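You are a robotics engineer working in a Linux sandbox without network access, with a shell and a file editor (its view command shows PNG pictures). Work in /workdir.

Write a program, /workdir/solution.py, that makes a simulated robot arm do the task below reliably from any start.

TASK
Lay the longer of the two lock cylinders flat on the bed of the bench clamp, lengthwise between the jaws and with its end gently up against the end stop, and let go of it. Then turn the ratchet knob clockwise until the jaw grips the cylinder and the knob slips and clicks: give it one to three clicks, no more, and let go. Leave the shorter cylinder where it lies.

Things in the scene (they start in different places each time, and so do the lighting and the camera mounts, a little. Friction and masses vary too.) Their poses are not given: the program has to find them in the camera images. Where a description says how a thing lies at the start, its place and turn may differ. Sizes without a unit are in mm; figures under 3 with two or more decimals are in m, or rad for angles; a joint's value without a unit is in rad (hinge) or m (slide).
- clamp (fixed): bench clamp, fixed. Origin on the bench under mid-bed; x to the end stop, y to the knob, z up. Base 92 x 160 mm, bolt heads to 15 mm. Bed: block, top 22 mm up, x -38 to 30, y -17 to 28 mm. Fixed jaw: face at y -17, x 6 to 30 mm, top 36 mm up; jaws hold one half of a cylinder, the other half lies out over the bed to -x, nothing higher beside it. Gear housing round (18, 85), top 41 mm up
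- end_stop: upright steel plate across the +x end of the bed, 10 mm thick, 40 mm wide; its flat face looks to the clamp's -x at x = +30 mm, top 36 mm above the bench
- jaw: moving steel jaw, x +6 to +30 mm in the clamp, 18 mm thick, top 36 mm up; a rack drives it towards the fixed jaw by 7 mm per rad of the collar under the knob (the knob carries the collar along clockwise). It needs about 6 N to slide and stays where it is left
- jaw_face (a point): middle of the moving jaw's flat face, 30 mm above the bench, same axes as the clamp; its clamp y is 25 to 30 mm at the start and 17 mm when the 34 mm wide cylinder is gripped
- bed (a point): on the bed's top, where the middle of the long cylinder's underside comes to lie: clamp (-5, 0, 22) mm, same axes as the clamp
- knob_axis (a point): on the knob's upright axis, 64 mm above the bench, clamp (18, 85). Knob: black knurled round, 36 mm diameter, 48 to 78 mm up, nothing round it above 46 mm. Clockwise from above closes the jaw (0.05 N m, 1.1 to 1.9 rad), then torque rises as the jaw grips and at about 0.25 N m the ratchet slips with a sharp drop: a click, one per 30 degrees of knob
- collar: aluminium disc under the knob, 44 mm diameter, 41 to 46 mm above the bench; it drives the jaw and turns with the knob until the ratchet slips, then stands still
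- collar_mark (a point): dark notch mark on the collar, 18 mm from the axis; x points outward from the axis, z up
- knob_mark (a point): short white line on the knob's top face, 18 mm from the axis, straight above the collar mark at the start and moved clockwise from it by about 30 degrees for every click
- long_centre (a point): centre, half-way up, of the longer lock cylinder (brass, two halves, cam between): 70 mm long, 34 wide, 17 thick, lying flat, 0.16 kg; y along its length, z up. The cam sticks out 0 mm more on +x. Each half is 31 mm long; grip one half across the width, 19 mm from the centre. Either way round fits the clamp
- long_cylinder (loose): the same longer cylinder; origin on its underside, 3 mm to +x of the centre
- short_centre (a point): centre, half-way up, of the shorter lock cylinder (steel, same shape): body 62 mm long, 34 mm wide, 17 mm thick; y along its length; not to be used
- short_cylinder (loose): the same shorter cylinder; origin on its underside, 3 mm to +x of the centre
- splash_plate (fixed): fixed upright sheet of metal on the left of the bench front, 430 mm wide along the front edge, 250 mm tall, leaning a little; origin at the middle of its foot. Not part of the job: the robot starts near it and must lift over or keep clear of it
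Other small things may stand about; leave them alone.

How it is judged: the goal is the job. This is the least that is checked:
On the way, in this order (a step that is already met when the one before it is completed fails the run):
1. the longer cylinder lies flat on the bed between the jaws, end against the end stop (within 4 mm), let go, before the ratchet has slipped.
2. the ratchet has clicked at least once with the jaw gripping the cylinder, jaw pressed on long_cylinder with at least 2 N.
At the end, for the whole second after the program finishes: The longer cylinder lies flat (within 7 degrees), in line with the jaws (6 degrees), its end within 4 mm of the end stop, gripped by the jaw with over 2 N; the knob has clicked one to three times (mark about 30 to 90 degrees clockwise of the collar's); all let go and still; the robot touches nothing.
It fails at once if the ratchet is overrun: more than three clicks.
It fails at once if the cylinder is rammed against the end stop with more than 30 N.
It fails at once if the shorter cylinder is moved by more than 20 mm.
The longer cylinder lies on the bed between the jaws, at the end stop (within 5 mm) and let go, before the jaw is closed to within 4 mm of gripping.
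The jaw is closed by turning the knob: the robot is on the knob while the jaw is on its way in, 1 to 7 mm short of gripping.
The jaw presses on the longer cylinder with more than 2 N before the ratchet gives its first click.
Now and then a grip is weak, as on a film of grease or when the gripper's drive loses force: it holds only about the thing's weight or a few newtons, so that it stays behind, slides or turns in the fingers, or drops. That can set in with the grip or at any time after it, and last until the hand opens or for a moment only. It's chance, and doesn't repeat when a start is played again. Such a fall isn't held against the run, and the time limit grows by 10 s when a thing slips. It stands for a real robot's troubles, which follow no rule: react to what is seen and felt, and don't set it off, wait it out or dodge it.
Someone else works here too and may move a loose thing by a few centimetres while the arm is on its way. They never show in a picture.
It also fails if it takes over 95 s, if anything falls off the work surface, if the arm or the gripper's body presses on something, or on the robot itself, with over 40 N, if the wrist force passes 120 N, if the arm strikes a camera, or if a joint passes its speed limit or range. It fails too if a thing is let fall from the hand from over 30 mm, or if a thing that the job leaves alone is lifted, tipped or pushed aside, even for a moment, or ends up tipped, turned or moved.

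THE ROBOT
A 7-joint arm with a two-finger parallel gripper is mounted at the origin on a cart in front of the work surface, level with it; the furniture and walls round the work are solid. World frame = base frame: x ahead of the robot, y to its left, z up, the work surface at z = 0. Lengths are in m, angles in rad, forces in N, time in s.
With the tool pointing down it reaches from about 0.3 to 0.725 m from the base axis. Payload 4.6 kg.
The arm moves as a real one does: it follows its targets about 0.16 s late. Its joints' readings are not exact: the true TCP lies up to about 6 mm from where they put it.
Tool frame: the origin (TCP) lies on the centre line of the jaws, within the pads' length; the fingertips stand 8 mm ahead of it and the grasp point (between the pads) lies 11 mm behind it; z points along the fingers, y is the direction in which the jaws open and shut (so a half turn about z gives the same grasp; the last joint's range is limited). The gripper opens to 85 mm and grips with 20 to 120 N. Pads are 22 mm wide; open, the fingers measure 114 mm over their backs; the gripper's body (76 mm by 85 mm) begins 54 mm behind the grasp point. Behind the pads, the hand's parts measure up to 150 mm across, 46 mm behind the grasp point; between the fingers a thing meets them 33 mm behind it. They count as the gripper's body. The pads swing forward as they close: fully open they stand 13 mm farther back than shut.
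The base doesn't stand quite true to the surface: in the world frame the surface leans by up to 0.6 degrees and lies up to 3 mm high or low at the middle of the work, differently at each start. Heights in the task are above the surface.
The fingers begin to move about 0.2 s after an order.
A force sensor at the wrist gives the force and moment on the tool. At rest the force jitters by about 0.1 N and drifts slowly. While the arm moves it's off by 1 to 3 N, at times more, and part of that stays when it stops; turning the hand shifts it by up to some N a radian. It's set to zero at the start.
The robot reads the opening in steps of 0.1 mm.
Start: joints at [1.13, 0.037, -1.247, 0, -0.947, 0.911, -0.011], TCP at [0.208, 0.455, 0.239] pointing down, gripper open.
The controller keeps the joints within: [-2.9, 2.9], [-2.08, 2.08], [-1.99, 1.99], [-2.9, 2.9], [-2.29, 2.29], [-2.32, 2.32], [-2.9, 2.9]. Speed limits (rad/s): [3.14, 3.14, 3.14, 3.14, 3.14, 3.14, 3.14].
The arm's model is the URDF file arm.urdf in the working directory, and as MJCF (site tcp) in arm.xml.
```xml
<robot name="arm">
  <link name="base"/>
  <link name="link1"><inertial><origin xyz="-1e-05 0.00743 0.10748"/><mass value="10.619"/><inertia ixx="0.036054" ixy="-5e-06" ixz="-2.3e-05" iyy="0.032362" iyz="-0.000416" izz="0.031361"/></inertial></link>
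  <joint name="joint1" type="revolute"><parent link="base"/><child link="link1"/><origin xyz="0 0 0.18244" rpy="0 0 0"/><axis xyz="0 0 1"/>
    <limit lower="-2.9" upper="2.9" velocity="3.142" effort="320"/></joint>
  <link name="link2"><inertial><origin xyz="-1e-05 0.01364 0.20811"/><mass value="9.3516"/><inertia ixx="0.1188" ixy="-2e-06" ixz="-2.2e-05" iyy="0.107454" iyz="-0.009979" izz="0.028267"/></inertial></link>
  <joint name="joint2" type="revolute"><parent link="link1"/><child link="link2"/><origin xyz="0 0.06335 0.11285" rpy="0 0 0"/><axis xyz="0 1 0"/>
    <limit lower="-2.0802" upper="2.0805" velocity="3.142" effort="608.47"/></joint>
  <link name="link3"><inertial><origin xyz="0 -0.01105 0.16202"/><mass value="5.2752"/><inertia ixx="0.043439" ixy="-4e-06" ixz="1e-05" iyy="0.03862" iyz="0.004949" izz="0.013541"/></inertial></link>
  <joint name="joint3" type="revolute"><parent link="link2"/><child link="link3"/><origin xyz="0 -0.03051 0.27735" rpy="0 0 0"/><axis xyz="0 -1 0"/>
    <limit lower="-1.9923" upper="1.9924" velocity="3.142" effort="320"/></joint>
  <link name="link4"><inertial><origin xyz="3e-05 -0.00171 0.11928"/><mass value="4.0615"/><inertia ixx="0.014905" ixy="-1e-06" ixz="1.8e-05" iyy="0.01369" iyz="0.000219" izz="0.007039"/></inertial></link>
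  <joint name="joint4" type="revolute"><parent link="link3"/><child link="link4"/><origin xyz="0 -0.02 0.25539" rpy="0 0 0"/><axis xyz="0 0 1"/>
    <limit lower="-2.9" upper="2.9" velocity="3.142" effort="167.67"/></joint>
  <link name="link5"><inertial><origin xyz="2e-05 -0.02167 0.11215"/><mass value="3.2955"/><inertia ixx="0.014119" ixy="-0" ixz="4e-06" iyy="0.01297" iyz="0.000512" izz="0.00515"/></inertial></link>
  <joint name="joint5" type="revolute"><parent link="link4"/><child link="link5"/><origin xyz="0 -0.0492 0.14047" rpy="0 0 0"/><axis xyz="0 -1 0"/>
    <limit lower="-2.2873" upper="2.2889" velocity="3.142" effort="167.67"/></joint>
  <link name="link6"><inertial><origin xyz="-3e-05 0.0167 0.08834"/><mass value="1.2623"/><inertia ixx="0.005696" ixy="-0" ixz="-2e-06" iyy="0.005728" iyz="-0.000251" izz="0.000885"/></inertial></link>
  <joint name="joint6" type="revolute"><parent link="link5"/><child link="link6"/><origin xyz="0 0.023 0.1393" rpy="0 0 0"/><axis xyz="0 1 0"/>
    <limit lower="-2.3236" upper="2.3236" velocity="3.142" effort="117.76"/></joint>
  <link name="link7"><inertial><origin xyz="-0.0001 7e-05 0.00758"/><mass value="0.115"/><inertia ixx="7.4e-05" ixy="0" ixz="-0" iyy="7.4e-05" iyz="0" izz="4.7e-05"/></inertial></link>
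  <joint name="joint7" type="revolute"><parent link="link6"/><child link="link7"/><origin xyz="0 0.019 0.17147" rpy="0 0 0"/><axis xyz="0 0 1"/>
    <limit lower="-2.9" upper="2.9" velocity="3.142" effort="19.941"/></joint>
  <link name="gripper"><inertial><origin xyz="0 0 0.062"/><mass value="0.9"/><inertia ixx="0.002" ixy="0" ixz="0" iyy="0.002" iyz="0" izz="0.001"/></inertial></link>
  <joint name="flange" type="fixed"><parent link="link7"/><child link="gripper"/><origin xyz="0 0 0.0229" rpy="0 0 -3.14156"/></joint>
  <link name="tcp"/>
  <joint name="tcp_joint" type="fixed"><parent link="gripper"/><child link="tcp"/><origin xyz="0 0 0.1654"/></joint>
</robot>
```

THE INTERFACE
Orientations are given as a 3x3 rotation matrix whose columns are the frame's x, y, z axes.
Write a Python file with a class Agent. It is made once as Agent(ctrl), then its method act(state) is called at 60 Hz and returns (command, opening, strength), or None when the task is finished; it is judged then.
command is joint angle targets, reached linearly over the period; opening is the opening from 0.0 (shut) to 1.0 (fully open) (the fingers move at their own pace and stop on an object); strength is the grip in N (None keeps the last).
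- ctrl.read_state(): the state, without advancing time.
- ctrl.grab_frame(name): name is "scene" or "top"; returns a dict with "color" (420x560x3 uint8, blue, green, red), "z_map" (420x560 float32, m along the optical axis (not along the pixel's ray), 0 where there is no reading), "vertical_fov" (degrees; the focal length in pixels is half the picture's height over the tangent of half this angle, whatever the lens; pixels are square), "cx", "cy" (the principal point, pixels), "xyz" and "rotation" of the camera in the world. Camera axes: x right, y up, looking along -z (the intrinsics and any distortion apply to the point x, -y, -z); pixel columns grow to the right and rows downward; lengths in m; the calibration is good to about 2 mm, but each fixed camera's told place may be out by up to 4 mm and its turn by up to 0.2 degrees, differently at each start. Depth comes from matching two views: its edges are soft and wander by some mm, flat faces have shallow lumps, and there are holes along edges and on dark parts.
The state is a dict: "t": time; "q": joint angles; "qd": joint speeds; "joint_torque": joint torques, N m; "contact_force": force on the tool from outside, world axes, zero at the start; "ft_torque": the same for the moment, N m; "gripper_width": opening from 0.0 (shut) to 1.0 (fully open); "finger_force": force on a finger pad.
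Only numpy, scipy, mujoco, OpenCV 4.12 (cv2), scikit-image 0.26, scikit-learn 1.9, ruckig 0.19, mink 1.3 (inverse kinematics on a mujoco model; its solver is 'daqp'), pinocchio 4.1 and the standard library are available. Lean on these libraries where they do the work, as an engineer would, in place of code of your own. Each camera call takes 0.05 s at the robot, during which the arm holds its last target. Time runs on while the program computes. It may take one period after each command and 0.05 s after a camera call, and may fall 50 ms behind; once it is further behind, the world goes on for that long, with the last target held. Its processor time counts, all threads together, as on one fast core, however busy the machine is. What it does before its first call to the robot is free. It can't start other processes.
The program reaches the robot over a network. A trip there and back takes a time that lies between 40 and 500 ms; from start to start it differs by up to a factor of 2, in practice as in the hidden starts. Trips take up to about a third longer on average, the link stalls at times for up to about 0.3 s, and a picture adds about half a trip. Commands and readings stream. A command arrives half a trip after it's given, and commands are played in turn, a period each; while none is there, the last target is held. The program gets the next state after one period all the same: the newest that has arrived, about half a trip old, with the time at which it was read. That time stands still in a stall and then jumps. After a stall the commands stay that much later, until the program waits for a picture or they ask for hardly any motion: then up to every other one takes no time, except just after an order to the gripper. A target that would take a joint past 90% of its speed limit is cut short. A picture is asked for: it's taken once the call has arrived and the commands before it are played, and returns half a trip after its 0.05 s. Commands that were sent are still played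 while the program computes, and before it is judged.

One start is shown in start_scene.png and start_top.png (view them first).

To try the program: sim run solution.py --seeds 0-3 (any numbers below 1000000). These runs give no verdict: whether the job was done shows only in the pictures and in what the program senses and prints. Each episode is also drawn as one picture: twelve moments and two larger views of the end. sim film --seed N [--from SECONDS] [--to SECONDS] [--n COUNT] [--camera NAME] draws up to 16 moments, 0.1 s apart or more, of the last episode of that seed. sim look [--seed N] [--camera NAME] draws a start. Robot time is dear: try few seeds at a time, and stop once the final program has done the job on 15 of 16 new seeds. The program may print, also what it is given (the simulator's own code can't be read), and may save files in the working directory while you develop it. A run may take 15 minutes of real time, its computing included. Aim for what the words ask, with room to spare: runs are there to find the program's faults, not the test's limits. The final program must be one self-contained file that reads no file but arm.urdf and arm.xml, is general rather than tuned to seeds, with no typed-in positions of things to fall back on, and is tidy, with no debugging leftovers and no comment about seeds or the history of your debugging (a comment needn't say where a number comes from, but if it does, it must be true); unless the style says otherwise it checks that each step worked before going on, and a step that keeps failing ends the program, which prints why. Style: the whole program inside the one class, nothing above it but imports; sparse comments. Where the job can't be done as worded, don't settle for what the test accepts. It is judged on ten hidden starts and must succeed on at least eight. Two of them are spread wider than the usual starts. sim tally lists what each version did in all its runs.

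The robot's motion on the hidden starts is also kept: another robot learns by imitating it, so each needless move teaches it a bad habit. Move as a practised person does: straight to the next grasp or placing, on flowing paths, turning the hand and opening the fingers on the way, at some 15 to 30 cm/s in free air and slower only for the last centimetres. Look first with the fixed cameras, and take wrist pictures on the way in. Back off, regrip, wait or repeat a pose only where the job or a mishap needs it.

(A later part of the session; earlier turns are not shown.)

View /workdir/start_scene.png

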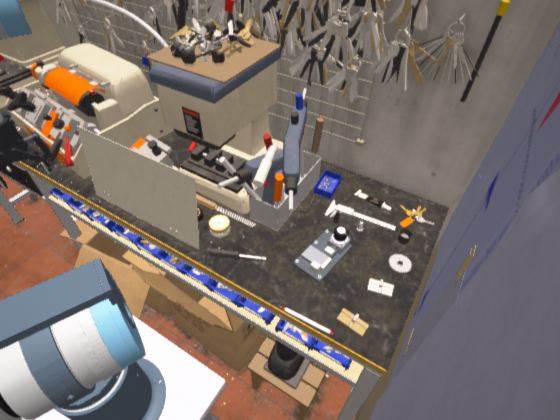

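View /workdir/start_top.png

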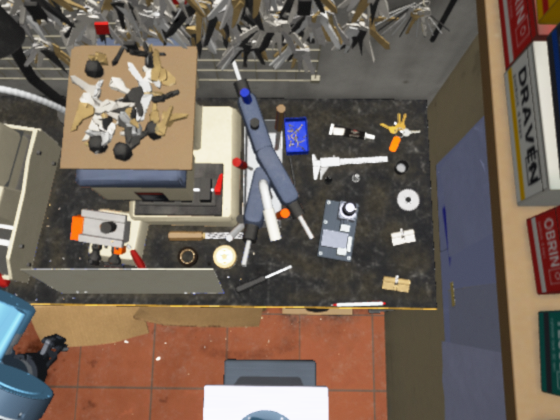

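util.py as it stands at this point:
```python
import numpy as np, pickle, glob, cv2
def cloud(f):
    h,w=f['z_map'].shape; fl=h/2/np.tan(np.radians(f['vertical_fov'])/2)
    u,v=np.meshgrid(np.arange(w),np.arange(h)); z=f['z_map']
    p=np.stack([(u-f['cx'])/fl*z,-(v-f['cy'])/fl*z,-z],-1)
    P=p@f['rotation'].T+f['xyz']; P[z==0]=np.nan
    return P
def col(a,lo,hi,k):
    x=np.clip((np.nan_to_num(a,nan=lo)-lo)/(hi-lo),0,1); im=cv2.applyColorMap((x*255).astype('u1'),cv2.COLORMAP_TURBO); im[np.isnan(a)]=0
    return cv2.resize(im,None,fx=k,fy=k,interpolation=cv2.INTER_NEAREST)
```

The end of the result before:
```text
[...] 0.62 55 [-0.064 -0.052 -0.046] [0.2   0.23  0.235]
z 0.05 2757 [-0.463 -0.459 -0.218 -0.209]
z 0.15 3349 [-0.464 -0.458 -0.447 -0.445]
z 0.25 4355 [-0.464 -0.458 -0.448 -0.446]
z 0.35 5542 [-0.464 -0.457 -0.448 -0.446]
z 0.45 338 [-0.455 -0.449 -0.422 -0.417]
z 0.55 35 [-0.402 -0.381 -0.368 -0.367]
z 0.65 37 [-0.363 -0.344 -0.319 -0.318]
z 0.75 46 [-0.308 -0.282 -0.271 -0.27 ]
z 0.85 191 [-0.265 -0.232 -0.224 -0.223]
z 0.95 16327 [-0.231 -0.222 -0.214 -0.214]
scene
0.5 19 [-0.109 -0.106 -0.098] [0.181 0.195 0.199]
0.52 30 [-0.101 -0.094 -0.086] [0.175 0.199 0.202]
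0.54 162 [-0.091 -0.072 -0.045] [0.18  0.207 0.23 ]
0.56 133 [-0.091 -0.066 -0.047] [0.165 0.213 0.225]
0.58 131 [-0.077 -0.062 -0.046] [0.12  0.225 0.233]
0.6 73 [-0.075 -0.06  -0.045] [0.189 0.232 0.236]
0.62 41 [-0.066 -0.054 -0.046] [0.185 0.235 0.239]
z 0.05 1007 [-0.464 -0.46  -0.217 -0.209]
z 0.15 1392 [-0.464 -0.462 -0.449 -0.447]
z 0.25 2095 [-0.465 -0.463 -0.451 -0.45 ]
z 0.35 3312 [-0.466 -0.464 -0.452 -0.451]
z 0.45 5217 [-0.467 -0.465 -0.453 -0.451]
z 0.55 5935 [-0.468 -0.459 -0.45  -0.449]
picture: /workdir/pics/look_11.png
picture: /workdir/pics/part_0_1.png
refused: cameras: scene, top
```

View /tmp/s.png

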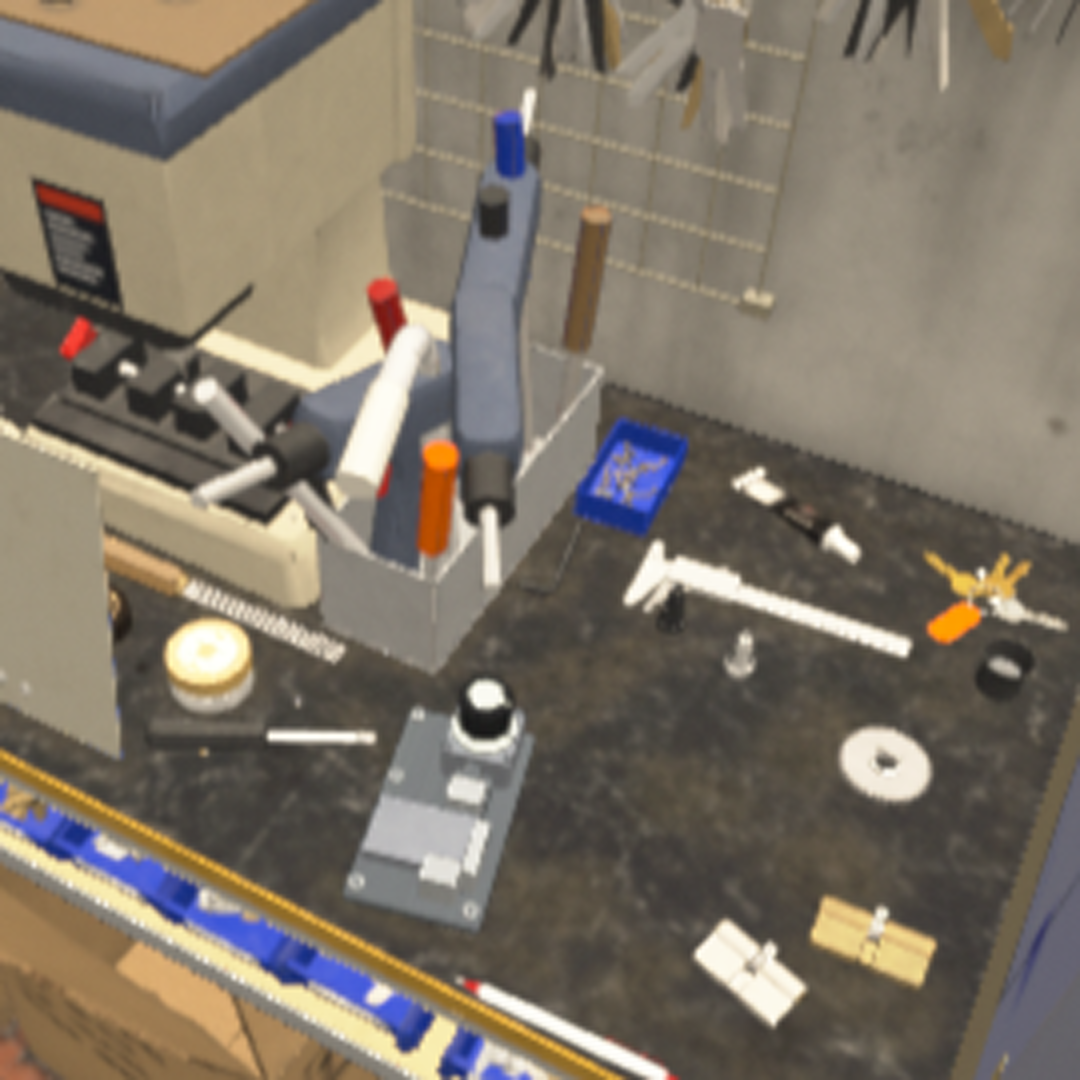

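```bash
cd /workdir; python - <<'E'
from util import *
np.set_printoptions(precision=4,suppress=True,linewidth=150)
d=pickle.load(open(sorted(glob.glob('data/cap*'))[0],'rb'))
for n in('top','scene'):
    f=d[n][0];P=cloud(f);c=f['color'].astype(float)
    m=(P[...,0]>.36)&(P[...,0]<.6)&(P[...,1]<-.2)&(P[...,1]>-.43)&(P[...,2]<.03)
    b=m&(c[...,2]-c[...,0]>50)&(c[...,2]>120)
    Q=P[b];print(n,Q.mean(0),np.linalg.eigh(np.cov(Q[:,:2].T)),np.median(P[m][:,2]),np.median(c[b],0))
    m=(P[...,0]>.36)&(P[...,0]<.54)&(P[...,1]<-.04)&(P[...,1]>-.2)&(P[...,2]>.068)&(P[...,2]<.085);print(P[m].mean(0))
    m=(P[...,0]>.36)&(P[...,0]<.45)&(P[...,1]<-.04)&(P[...,1]>-.2)&(P[...,2]>.017)&(P[...,2]<.026);print(P[m].mean(0))
E
cat > exp1.py <<'E'
import numpy as np, pickle, mujoco, mink
from scipy.spatial.transform import Rotation as Rot
class Agent:
    def __init__(s, ctrl):
        s.c=ctrl
        s.m=mujoco.MjModel.from_xml_path('arm.xml'); s.cfg=mink.Configuration(s.m)
        s.st=ctrl.read_state(); s.cfg.update(s.st['q'])
        s.ft=mink.FrameTask('tcp','site',1.,.5); s.pt=mink.PostureTask(s.m,cost=np.array([.01,1,1,1,1,1,.01])*1e-3); s.pt.set_target(s.st['q'])
        T=s.cfg.get_transform_frame_to_world('tcp','site').as_matrix()
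        s.p=np.r_[T[:3,3],np.arctan2(T[1,0],T[0,0]),0]; print(T,s.p)
        s.open=1.;s.force=60;s.log=[];s.pics=[];s.g=s.run();s.tag=''
    def ik(s,p):
        R=Rot.from_euler('ZYX',[p[3],p[4],np.pi]).as_matrix()
        s.ft.set_target(mink.SE3.from_rotation_and_translation(mink.SO3.from_matrix(R),p[:3]))
        for _ in range(2): s.cfg.integrate_inplace(mink.solve_ik(s.cfg,[s.ft,s.pt],1.,'daqp',damping=1e-9),1.)
        return s.cfg.q.copy()
    def go(s,p,T,stop=None):
        a=s.p.copy();p=np.array(p,float);f0=s.st['contact_force'].copy()
        for k in range(1,int(T*60)+1):
            u=k/int(T*60); s.p=a+(p-a)*(u if stop else u**3*(10-15*u+6*u*u)); yield
            if stop and np.linalg.norm(s.st['contact_force']-f0)>stop: print(s.tag,'contact',s.p,s.st['contact_force']-f0);return
    def wait(s,T):
        for _ in range(int(T*60)): yield
    def pic(s):
        yield from s.wait(.4)
        s.pics.append(dict(tag=s.tag,p=s.p.copy(),scene=s.c.grab_frame('scene'),top=s.c.grab_frame('top'),st=s.c.read_state()))
    def run(s):
        Y=np.round((s.p[3]-np.pi/2)/np.pi)*np.pi+np.pi/2
        yield from s.pic()
        yield from s.go([.3,.1,.3,Y,0],1.8)
        yield from s.go([.38,-.24,.25,Y,0],1.8);yield from s.pic()
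        yield from s.go([.47,-.24,.10,Y,0],1.2);yield from s.pic()
        s.open=.7
        yield from s.go([.47,-.24,.05,Y,0],.8);yield from s.pic()
        s.open=.4
        yield from s.go([.47,-.24,.022,Y,0],.8);yield from s.pic()
        s.tag='bench'
        yield from s.go([.47,-.24,-.005,Y,0],5,stop=5);yield from s.pic()
        s.tag='';s.open=.7
        yield from s.go([.47,-.24,.06,Y,0],.8)
        for dy in (.8,1.57,2.3):
            yield from s.go([.47,-.24,.06,Y-dy,0],.9);yield from s.pic()
        yield from s.go([.50,-.20,.115,Y,0],1.8);yield from s.pic()
        s.tag='lever'
        yield from s.go([.50,-.165,.115,Y,0],.8);yield from s.wait(.4)
        yield from s.go([.50,-.115,.115,Y,0],7,stop=5);yield from s.pic()
        s.tag=''
        yield from s.go([.50,-.20,.115,Y,0],1)
    def act(s,st):
        s.st=st
        try: next(s.g)
        except StopIteration:
            pickle.dump((s.log,s.pics),open('data/exp1.pkl','wb'));return None
        q=s.ik(s.p);s.log.append(dict(st,p=s.p.copy(),cmd=q,tag=s.tag,open=s.open))
        return q,s.open,s.force
E
```

```text
top [ 0.5031 -0.3752  0.009 ] EighResult(eigenvalues=array([0.0003, 0.0007]), eigenvectors=array([[-0.732 , -0.6813],
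       [-0.6813,  0.732 ]])) -0.002307432793356101 [127. 189. 216.]
[ 0.5056 -0.0957  0.0746]
[ 0.4252 -0.1019  0.0207]
scene [ 0.4414 -0.3309 -0.5166] EighResult(eigenvalues=array([0.0019, 0.005 ]), eigenvectors=array([[-0.6447, -0.7645],
       [-0.7645,  0.6447]])) -0.003524159572684815 [101. 142. 174.]
[ 0.5106 -0.1055  0.0741]
[ 0.4271 -0.1033  0.021 ]
```

```bash
cd /workdir; sim run exp1.py --seeds 1; python - <<'E'
from util import *
log,pics=pickle.load(open('data/exp1.pkl','rb'))
ims=[cv2.resize(p['scene']['color'][100:340,230:470],None,fx=2,fy=2,interpolation=cv2.INTER_CUBIC) for p in pics[:12]]
while len(ims)<12: ims.append(ims[0]*0)
cv2.imwrite('/tmp/m.png',np.vstack([np.hstack(ims[i:i+4]) for i in (0,4,8)]))
E
```

View /tmp/m.png

```text
seed 1: ran (32.79 s, 0.07 s of it while the program computed)
  peaks (forces smoothed over 0.04 s; joint_speed as a share of its limit): {'wrist_N': 22.29, 'joint_speed': 0.72}
  printed:
    [[ 4.16693325e-01  9.09047090e-01 -2.46607209e-04  2.08270789e-01]
     [ 9.09047004e-01 -4.16693394e-01 -3.99905540e-04  4.54413874e-01]
     [-4.66292563e-04 -5.75395752e-05 -9.99999890e-01  2.39126632e-01]
     [ 0.00000000e+00  0.00000000e+00  0.00000000e+00  1.00000000e+00]] [0.20827079 0.45441387 0.23912663 1.14099152 0.        ]
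    bench contact [ 0.47       -0.24        0.00445     1.57079633  0.        ] [-1.14477103  0.64044873  7.80178932]
seed 1 drawn, picture: /workdir/pics/film_3_1.png
1 run
```

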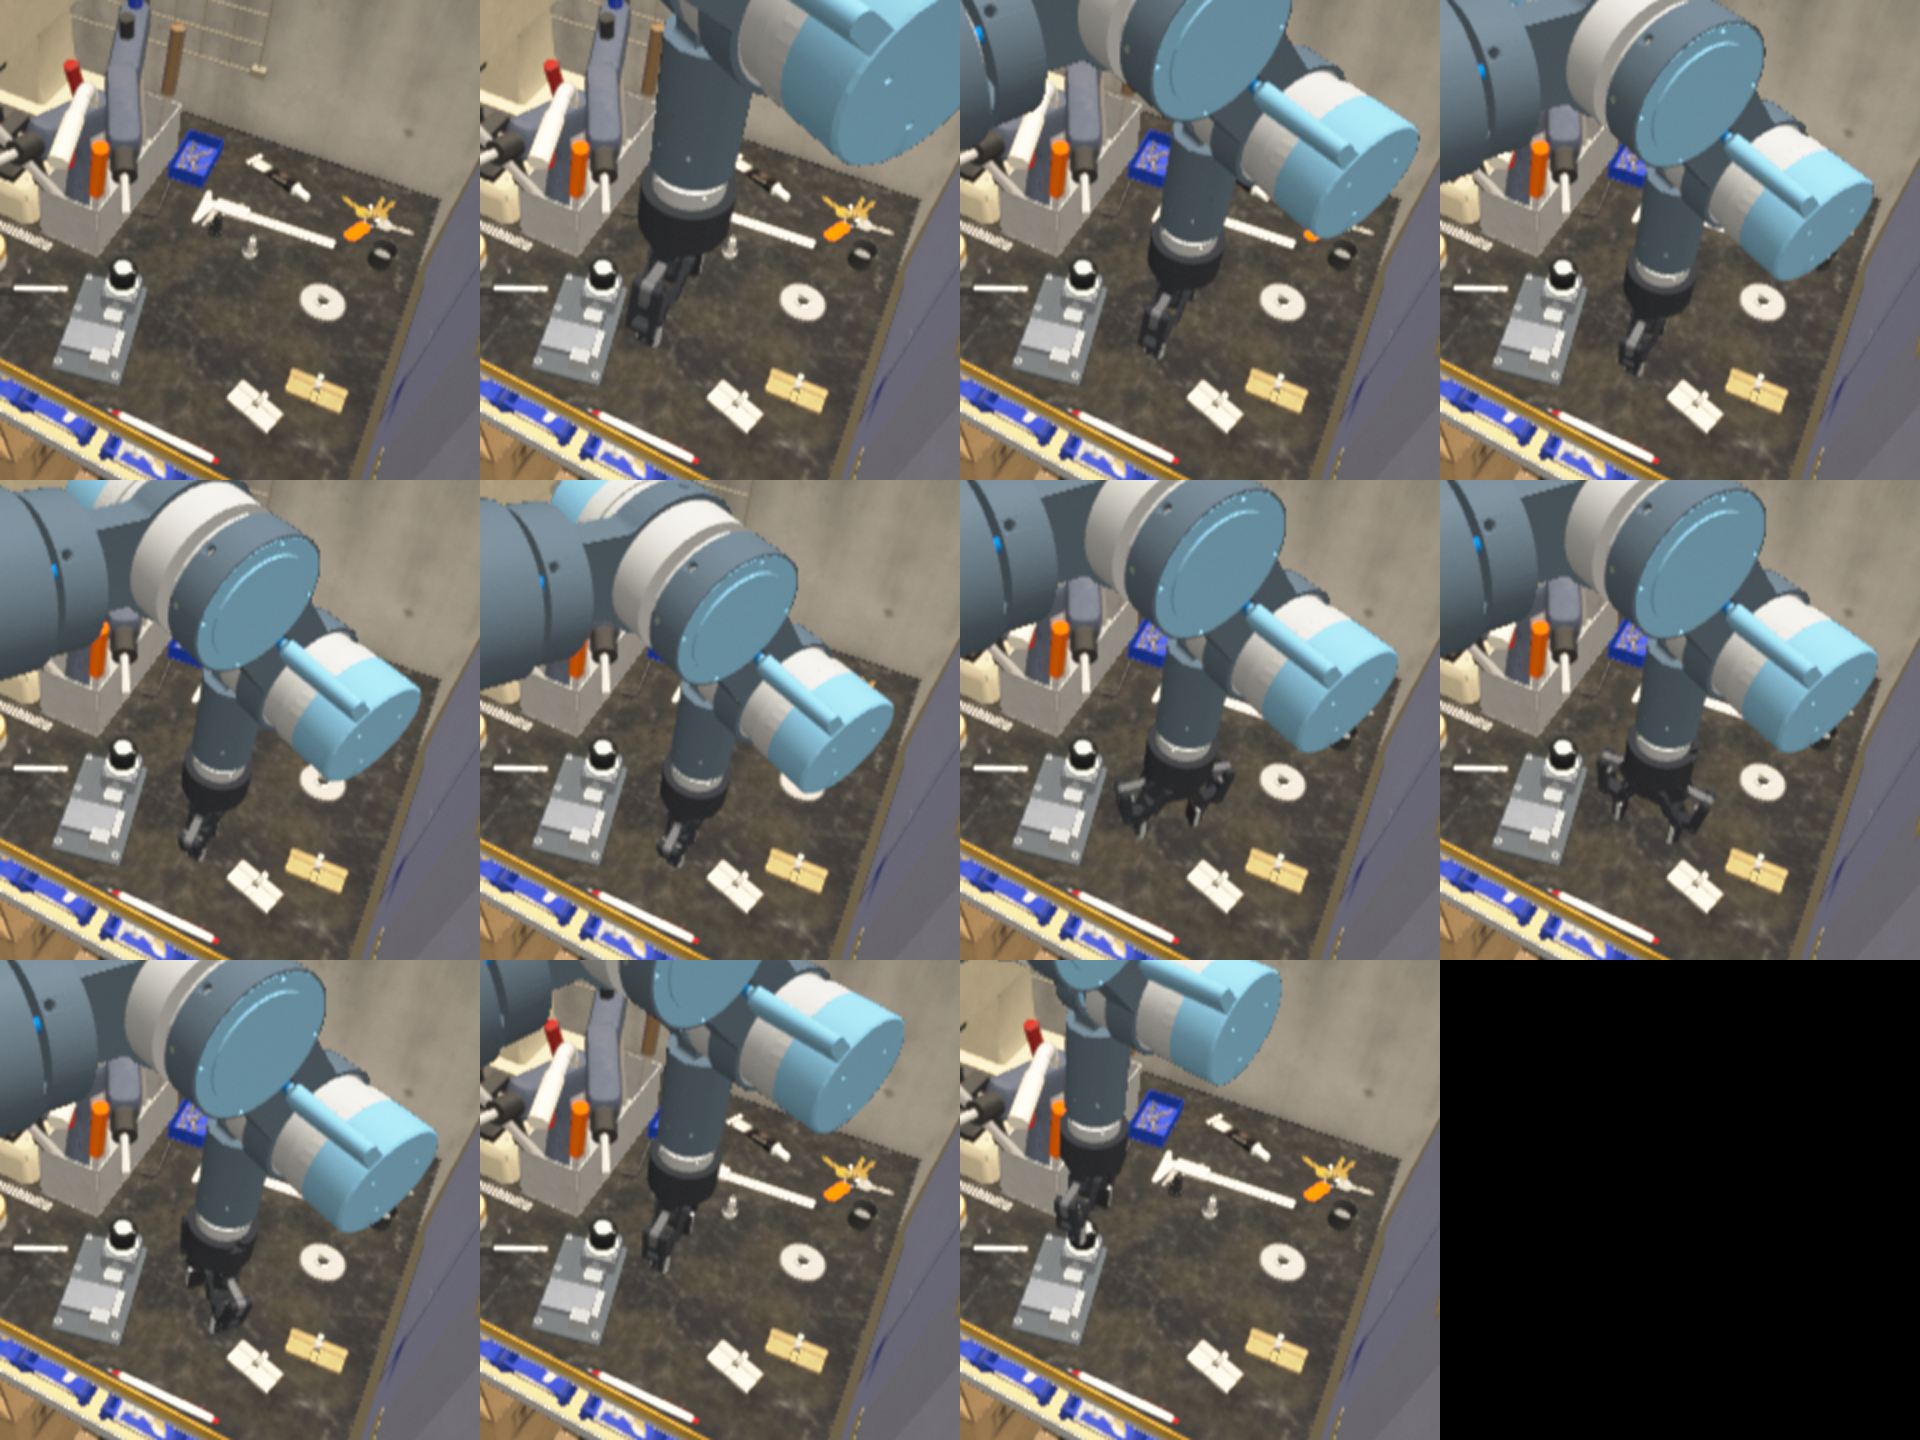

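```bash
cd /workdir; cat >> util.py <<'E'
import mujoco
np.set_printoptions(precision=4,suppress=True,linewidth=170)
M=mujoco.MjModel.from_xml_path('arm.xml');D=mujoco.MjData(M)
def fk(q):
    D.qpos[:]=q;mujoco.mj_kinematics(M,D);return D.site_xpos[0].copy(),D.site_xmat[0].reshape(3,3).copy()
def plot(series,fn,w=1500,h=230):
    rows=[]
    for name,t,Y in series:
        Y=np.asarray(Y,float).reshape(len(t),-1);t=np.asarray(t);im=np.full((h,w,3),255,'u1');lo,hi=Y.min(),Y.max()+1e-9
        X=lambda t_:(t_-t[0])/(t[-1]-t[0]+1e-9)*(w-70)+60
        for x in np.arange(np.ceil(t[0]),t[-1],1.): cv2.line(im,(int(X(x)),0),(int(X(x)),h),(225,)*3);cv2.putText(im,f'{x:.0f}',(int(X(x)),h-2),0,.35,(0,0,0))
        for y in np.linspace(lo,hi,5):
            v=int(h-15-(y-lo)/(hi-lo)*(h-30));cv2.line(im,(60,v),(w,v),(225,)*3);cv2.putText(im,f'{y:.3f}',(0,v+4),0,.38,(0,0,0))
        for k in range(Y.shape[1]): cv2.polylines(im,[np.c_[X(t),h-15-(Y[:,k]-lo)/(hi-lo)*(h-30)].astype('i4')],False,[(0,0,220),(0,160,0),(220,0,0),(0,0,0),(200,0,200),(0,200,200),(200,200,0)][k],1,cv2.LINE_AA)
        cv2.putText(im,name,(70,14),0,.5,(0,0,0));rows.append(im)
    cv2.imwrite(fn,np.vstack(rows))
E
python - <<'E'
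from util import *
log,pics=pickle.load(open('data/exp1.pkl','rb'))
t=np.array([l['t'] for l in log]);F=np.array([l['contact_force'] for l in log]);Tq=np.array([l['ft_torque'] for l in log]);X=np.array([fk(l['q'])[0] for l in log]);C=np.array([l['p'] for l in log])
plot([('F',t,F),('T',t,Tq),('err',t,np.clip(X-C[:,:3],-.002,.002)),('w',t,[[l['gripper_width'],l['open']] for l in log]),('q',t,[l['q'] for l in log])],'/tmp/p.png')
i=[k for k,l in enumerate(log) if l['tag']=='bench']
for k in i[-42::2]: print(round(t[k],3),C[k,2].round(5),X[k],F[k],Tq[k])
rows=[]
for pi in (2,3,9):
  p=pics[pi];x,R=fk(p['st']['q']);q1=p['st']['q'][0];Rz=np.array([[np.cos(q1),-np.sin(q1),0],[np.sin(q1),np.cos(q1),0],[0,0,1]])
  ims=[np.zeros((700,500,3),'u1') for _ in range(2)]
  for n in('scene','top'):
    P=cloud(p[n]).reshape(-1,3);c=p[n]['color'].reshape(-1,3);P0=cloud(pics[0][n]).reshape(-1,3)
    m=np.linalg.norm(P-P0,axis=1)>.03;L=(P[m]-x)@Rz*1000;c=c[m]
    for a,im in enumerate(ims):
        u=(250+L[:,a]).astype(int);v=(680-L[:,2]).astype(int);k=(u>=0)&(u<500)&(v>=0)&(v<700);im[v[k],u[k]]=np.clip(c[k].astype(int)+60,0,255)
  for im in ims:
    for g in range(0,500,50): im[::4,g]=(0,0,255)
    for g in range(680,0,-50): im[g,::4]=(0,0,255)
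  rows.append(np.hstack(ims))
cv2.imwrite('/tmp/a.png',np.hstack(rows[:2]))
p=pics[3];cv2.imwrite('/tmp/z.png',np.hstack([cv2.resize(p['scene']['color'][210:300,300:380],None,fx=9,fy=9,interpolation=cv2.INTER_CUBIC),col(p['scene']['z_map'][210:300,300:380],.75,1.,9)]))
E
```

View /tmp/p.png

View /tmp/a.png

View /tmp/z.png

```text
12.633 0.00598 [ 0.47   -0.24    0.0072] [0.5908 1.0572 0.7764] [ 0.0141 -0.0125 -0.0048]
12.667 0.0058 [ 0.47  -0.24   0.007] [0.6619 1.0916 0.6816] [ 0.0179 -0.0157 -0.0022]
12.692 0.00562 [ 0.47   -0.24    0.0069] [0.4652 1.2504 0.7815] [ 0.0172 -0.0192  0.0053]
12.733 0.00544 [ 0.47   -0.24    0.0066] [0.5048 0.8671 0.7033] [ 0.0149 -0.0152  0.0024]
12.767 0.00526 [ 0.47   -0.24    0.0065] [0.2891 0.801  0.6402] [ 0.0102 -0.009  -0.0005]
12.8 0.00508 [ 0.47   -0.24    0.0063] [0.6726 1.029  0.3901] [ 0.0096 -0.0067  0.0009]
12.833 0.0049 [ 0.47   -0.24    0.0061] [0.6595 0.928  0.2197] [ 0.0119 -0.0123 -0.0012]
12.867 0.00472 [ 0.47   -0.24    0.0059] [0.7476 0.9979 0.1221] [ 0.0021 -0.0084 -0.0034]
12.9 0.00454 [ 0.47   -0.24    0.0057] [1.1324 1.2223 0.2372] [ 0.0032 -0.0021 -0.0051]
12.933 0.00445 [ 0.47   -0.24    0.0056] [-0.5348  1.7028  7.8931] [ 0.1219  0.4086 -0.019 ]
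12.967 0.00445 [ 0.47   -0.24    0.0056] [-1.3289  2.1992 10.1177] [ 0.2302  0.6212 -0.0416]
13.0 0.00445 [ 0.47   -0.24    0.0056] [-1.7178  2.0613 12.8663] [ 0.2581  0.7546 -0.0389]
13.033 0.00445 [ 0.47   -0.24    0.0056] [-2.4718  2.7078 15.8669] [ 0.3214  0.9618 -0.0348]
13.067 0.00445 [ 0.47   -0.2401  0.0055] [-3.1483  2.9079 18.4178] [ 0.4171  1.155  -0.0543]
13.1 0.00445 [ 0.47   -0.2401  0.0055] [-3.5481  3.1259 19.7949] [ 0.4449  1.2471 -0.0559]
13.133 0.00445 [ 0.47   -0.2401  0.0055] [-3.8942  3.2055 20.8475] [ 0.4741  1.3132 -0.0599]
13.167 0.00445 [ 0.47   -0.2401  0.0055] [-4.0858  3.7427 21.1259] [ 0.4957  1.3627 -0.0575]
13.2 0.00445 [ 0.4701 -0.2401  0.0055] [-4.2113  3.3251 21.367 ] [ 0.4994  1.3878 -0.0654]
13.233 0.00445 [ 0.4701 -0.2401  0.0055] [-4.2664  3.5175 21.5618] [ 0.5117  1.402  -0.0638]
13.267 0.00445 [ 0.47   -0.2401  0.0055] [-4.1921  3.807  21.4869] [ 0.5278  1.4145 -0.0646]
13.3 0.00445 [ 0.4701 -0.2401  0.0055] [-4.4167  3.7565 21.8238] [ 0.5122  1.4152 -0.0628]
```

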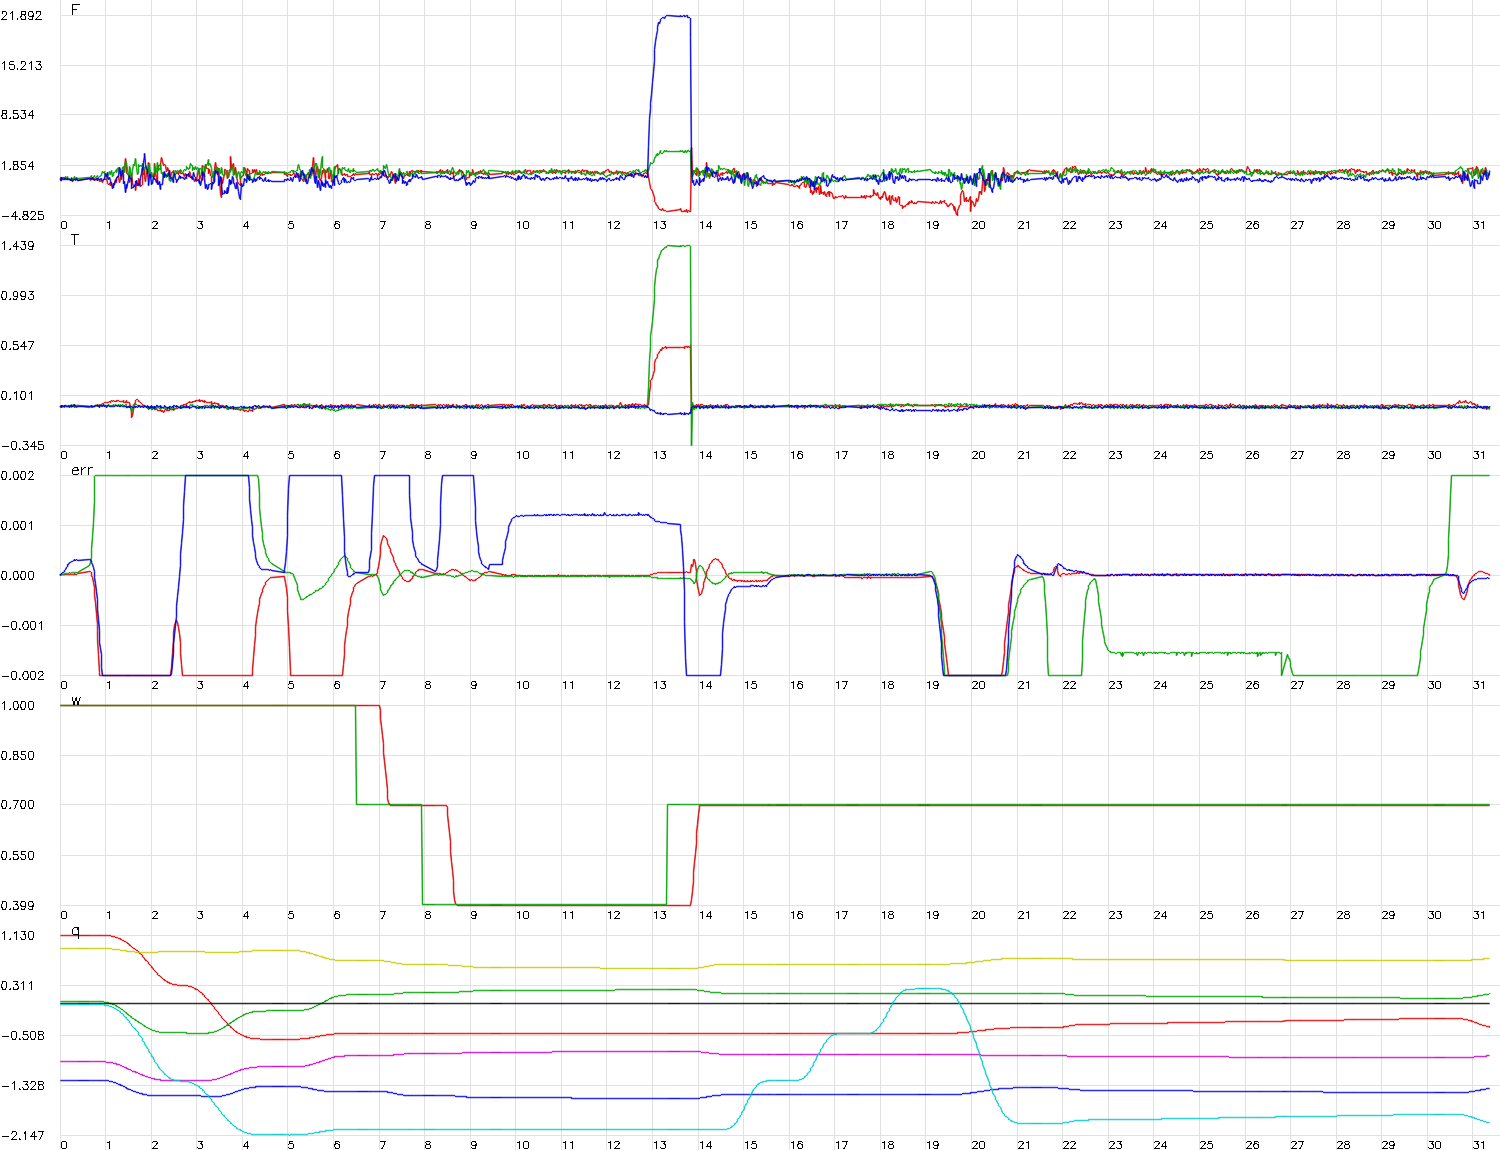

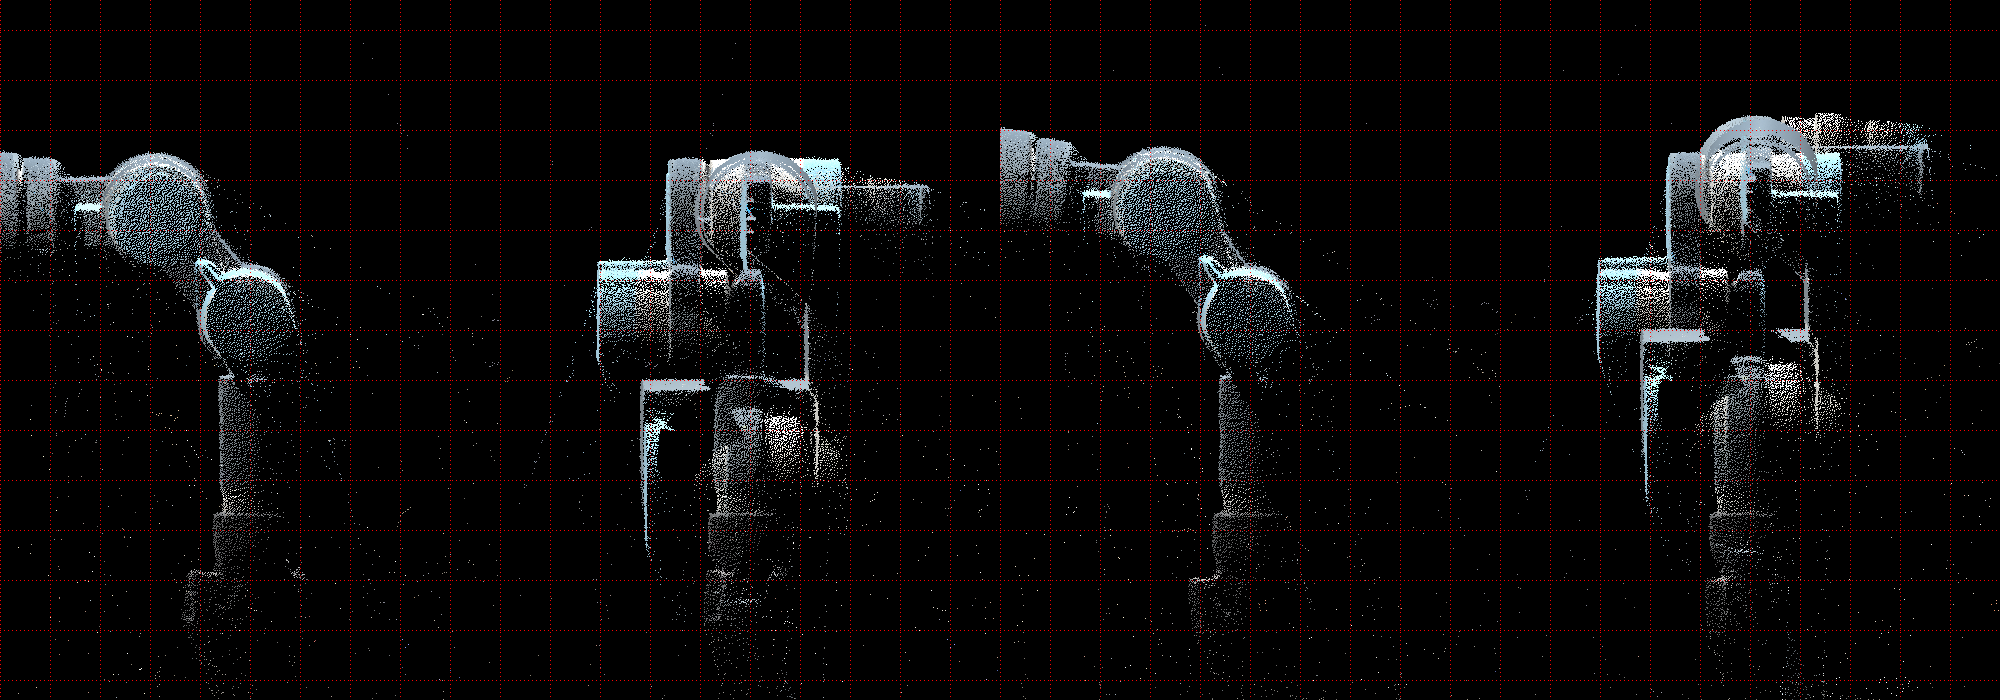

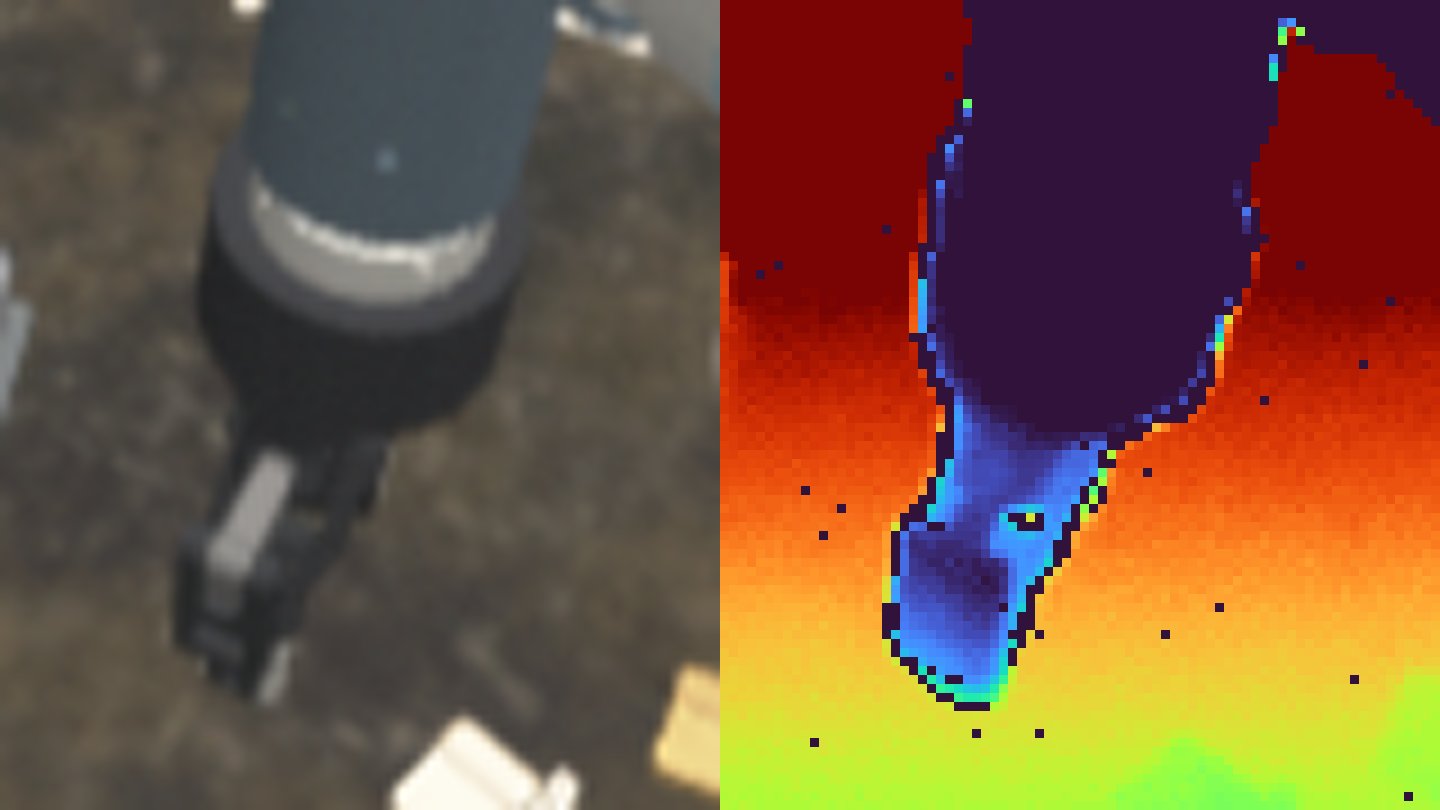

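```bash
cd /workdir; python - <<'E'
from util import *
from scipy.optimize import least_squares
from scipy.ndimage import map_coordinates
log,pics=pickle.load(open('data/exp1.pkl','rb'))
def proj(f,P):
    c=(P-f['xyz'])@f['rotation'];fl=210/np.tan(np.radians(f['vertical_fov'])/2)
    return np.stack([f['cx']+fl*c[...,0]/-c[...,2],f['cy']+fl*c[...,1]/c[...,2]],-1)
S=[]
for p in pics[1:]:
    f=p['scene'];x,R=fk(p['st']['q']);L=(cloud(f).reshape(-1,3)-x)@R; r=np.hypot(L[:,0],L[:,1]);out=[]
    cam=(f['xyz']-x)@R;a0=np.arctan2(cam[1],cam[0])
    front=np.cos(np.arctan2(L[:,1],L[:,0])-a0)>.55
    for lo,hi,r0 in((.13,.158,.0375),(.195,.24,.031),(.24,.285,.031)):
        Q=L[(r<.05)&(-L[:,2]>lo)&(-L[:,2]<hi)&front]
        s=least_squares(lambda v:np.hypot(*(Q[:,:2]-v[:2]).T)-v[2],[0,0,r0],loss='soft_l1',f_scale=.001)
        s2=least_squares(lambda v:np.hypot(*(Q[:,:2]-v[:2]).T)-r0,[0,0],loss='soft_l1',f_scale=.001)
        out+=[len(Q),round(s.x[2]*1e3,1),(R[:2,:2]@s2.x*1e3).round(1)]
        if lo==.195:c=s2.x
    print(*out)
    zs=np.arange(.14,.21,.0005);a=a0+np.linspace(-.8,.8,21)
    G=np.stack(np.broadcast_arrays(c[0]+.031*np.cos(a)[None],c[1]+.031*np.sin(a)[None],-zs[:,None]),-1)@R.T+x
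    uv=proj(f,G);S.append(map_coordinates(f['color'][...,2].astype(float),[uv[...,1],uv[...,0]],order=1).mean(1))
plot([('prof',zs*1e3,np.array(S[:7]).T),('prof',zs*1e3,np.array(S[7:]).T)],'/tmp/p.png',h=350)
# rectified views
d=[pickle.load(open(fn,'rb')) for fn in sorted(glob.glob('data/cap*'))]
def rect(f,c,z,w,h):
    u,v=np.meshgrid(np.arange(w)-w/2,np.arange(h)-h/2);P=np.stack([c[0]-v/4000,c[1]-u/4000,z+0*u],-1);uv=proj(f,P).astype('f4')
    return cv2.remap(f['color'],uv[...,0],uv[...,1],cv2.INTER_CUBIC)
cv2.imwrite('/tmp/z.png',np.hstack([rect(d[0][n][0],(.455,-.095),.033,560,880) for n in('scene','top')]+[np.vstack([rect(d[0][n][0],(.505,-.378),.01,440,440) for n in('scene','top')])]))
E
```

View /tmp/p.png

View /tmp/z.png

```text
492 36.2 [-0.6 -3.2] 948 32.6 [-1.7 -3. ] 1106 34.0 [-1.6 -2.8]
270 38.4 [-0.2 -4.2] 477 32.3 [-0.6 -4.3] 534 30.6 [-1. -4.]
221 36.4 [-0.4 -2.6] 410 32.2 [-0.6 -3.5] 441 33.1 [-0.5 -3.7]
210 37.5 [ 0.3 -2.7] 363 31.4 [-0.5 -4. ] 394 31.5 [-0.4 -3.4]
201 38.2 [ 0.4 -2.8] 328 32.2 [ 0.1 -4.8] 376 34.1 [-0.1 -3.6]
248 37.6 [-0.3 -2.8] 420 30.7 [-0.8 -3.6] 457 31.6 [-0.5 -3.9]
244 36.2 [ 0.1 -2.7] 418 33.3 [-0.6 -3.7] 462 33.2 [-0.3 -3.5]
257 33.9 [ 0.2 -4.1] 416 31.8 [-0.7 -3.7] 464 32.0 [-0.5 -3.5]
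266 37.5 [-0.  -2.7] 465 31.9 [-0.9 -3.8] 540 30.4 [-1.  -3.4]
247 36.0 [ 1.2 -4.1] 450 31.3 [-0.  -4.1] 517 33.5 [-0.1 -4.1]
```

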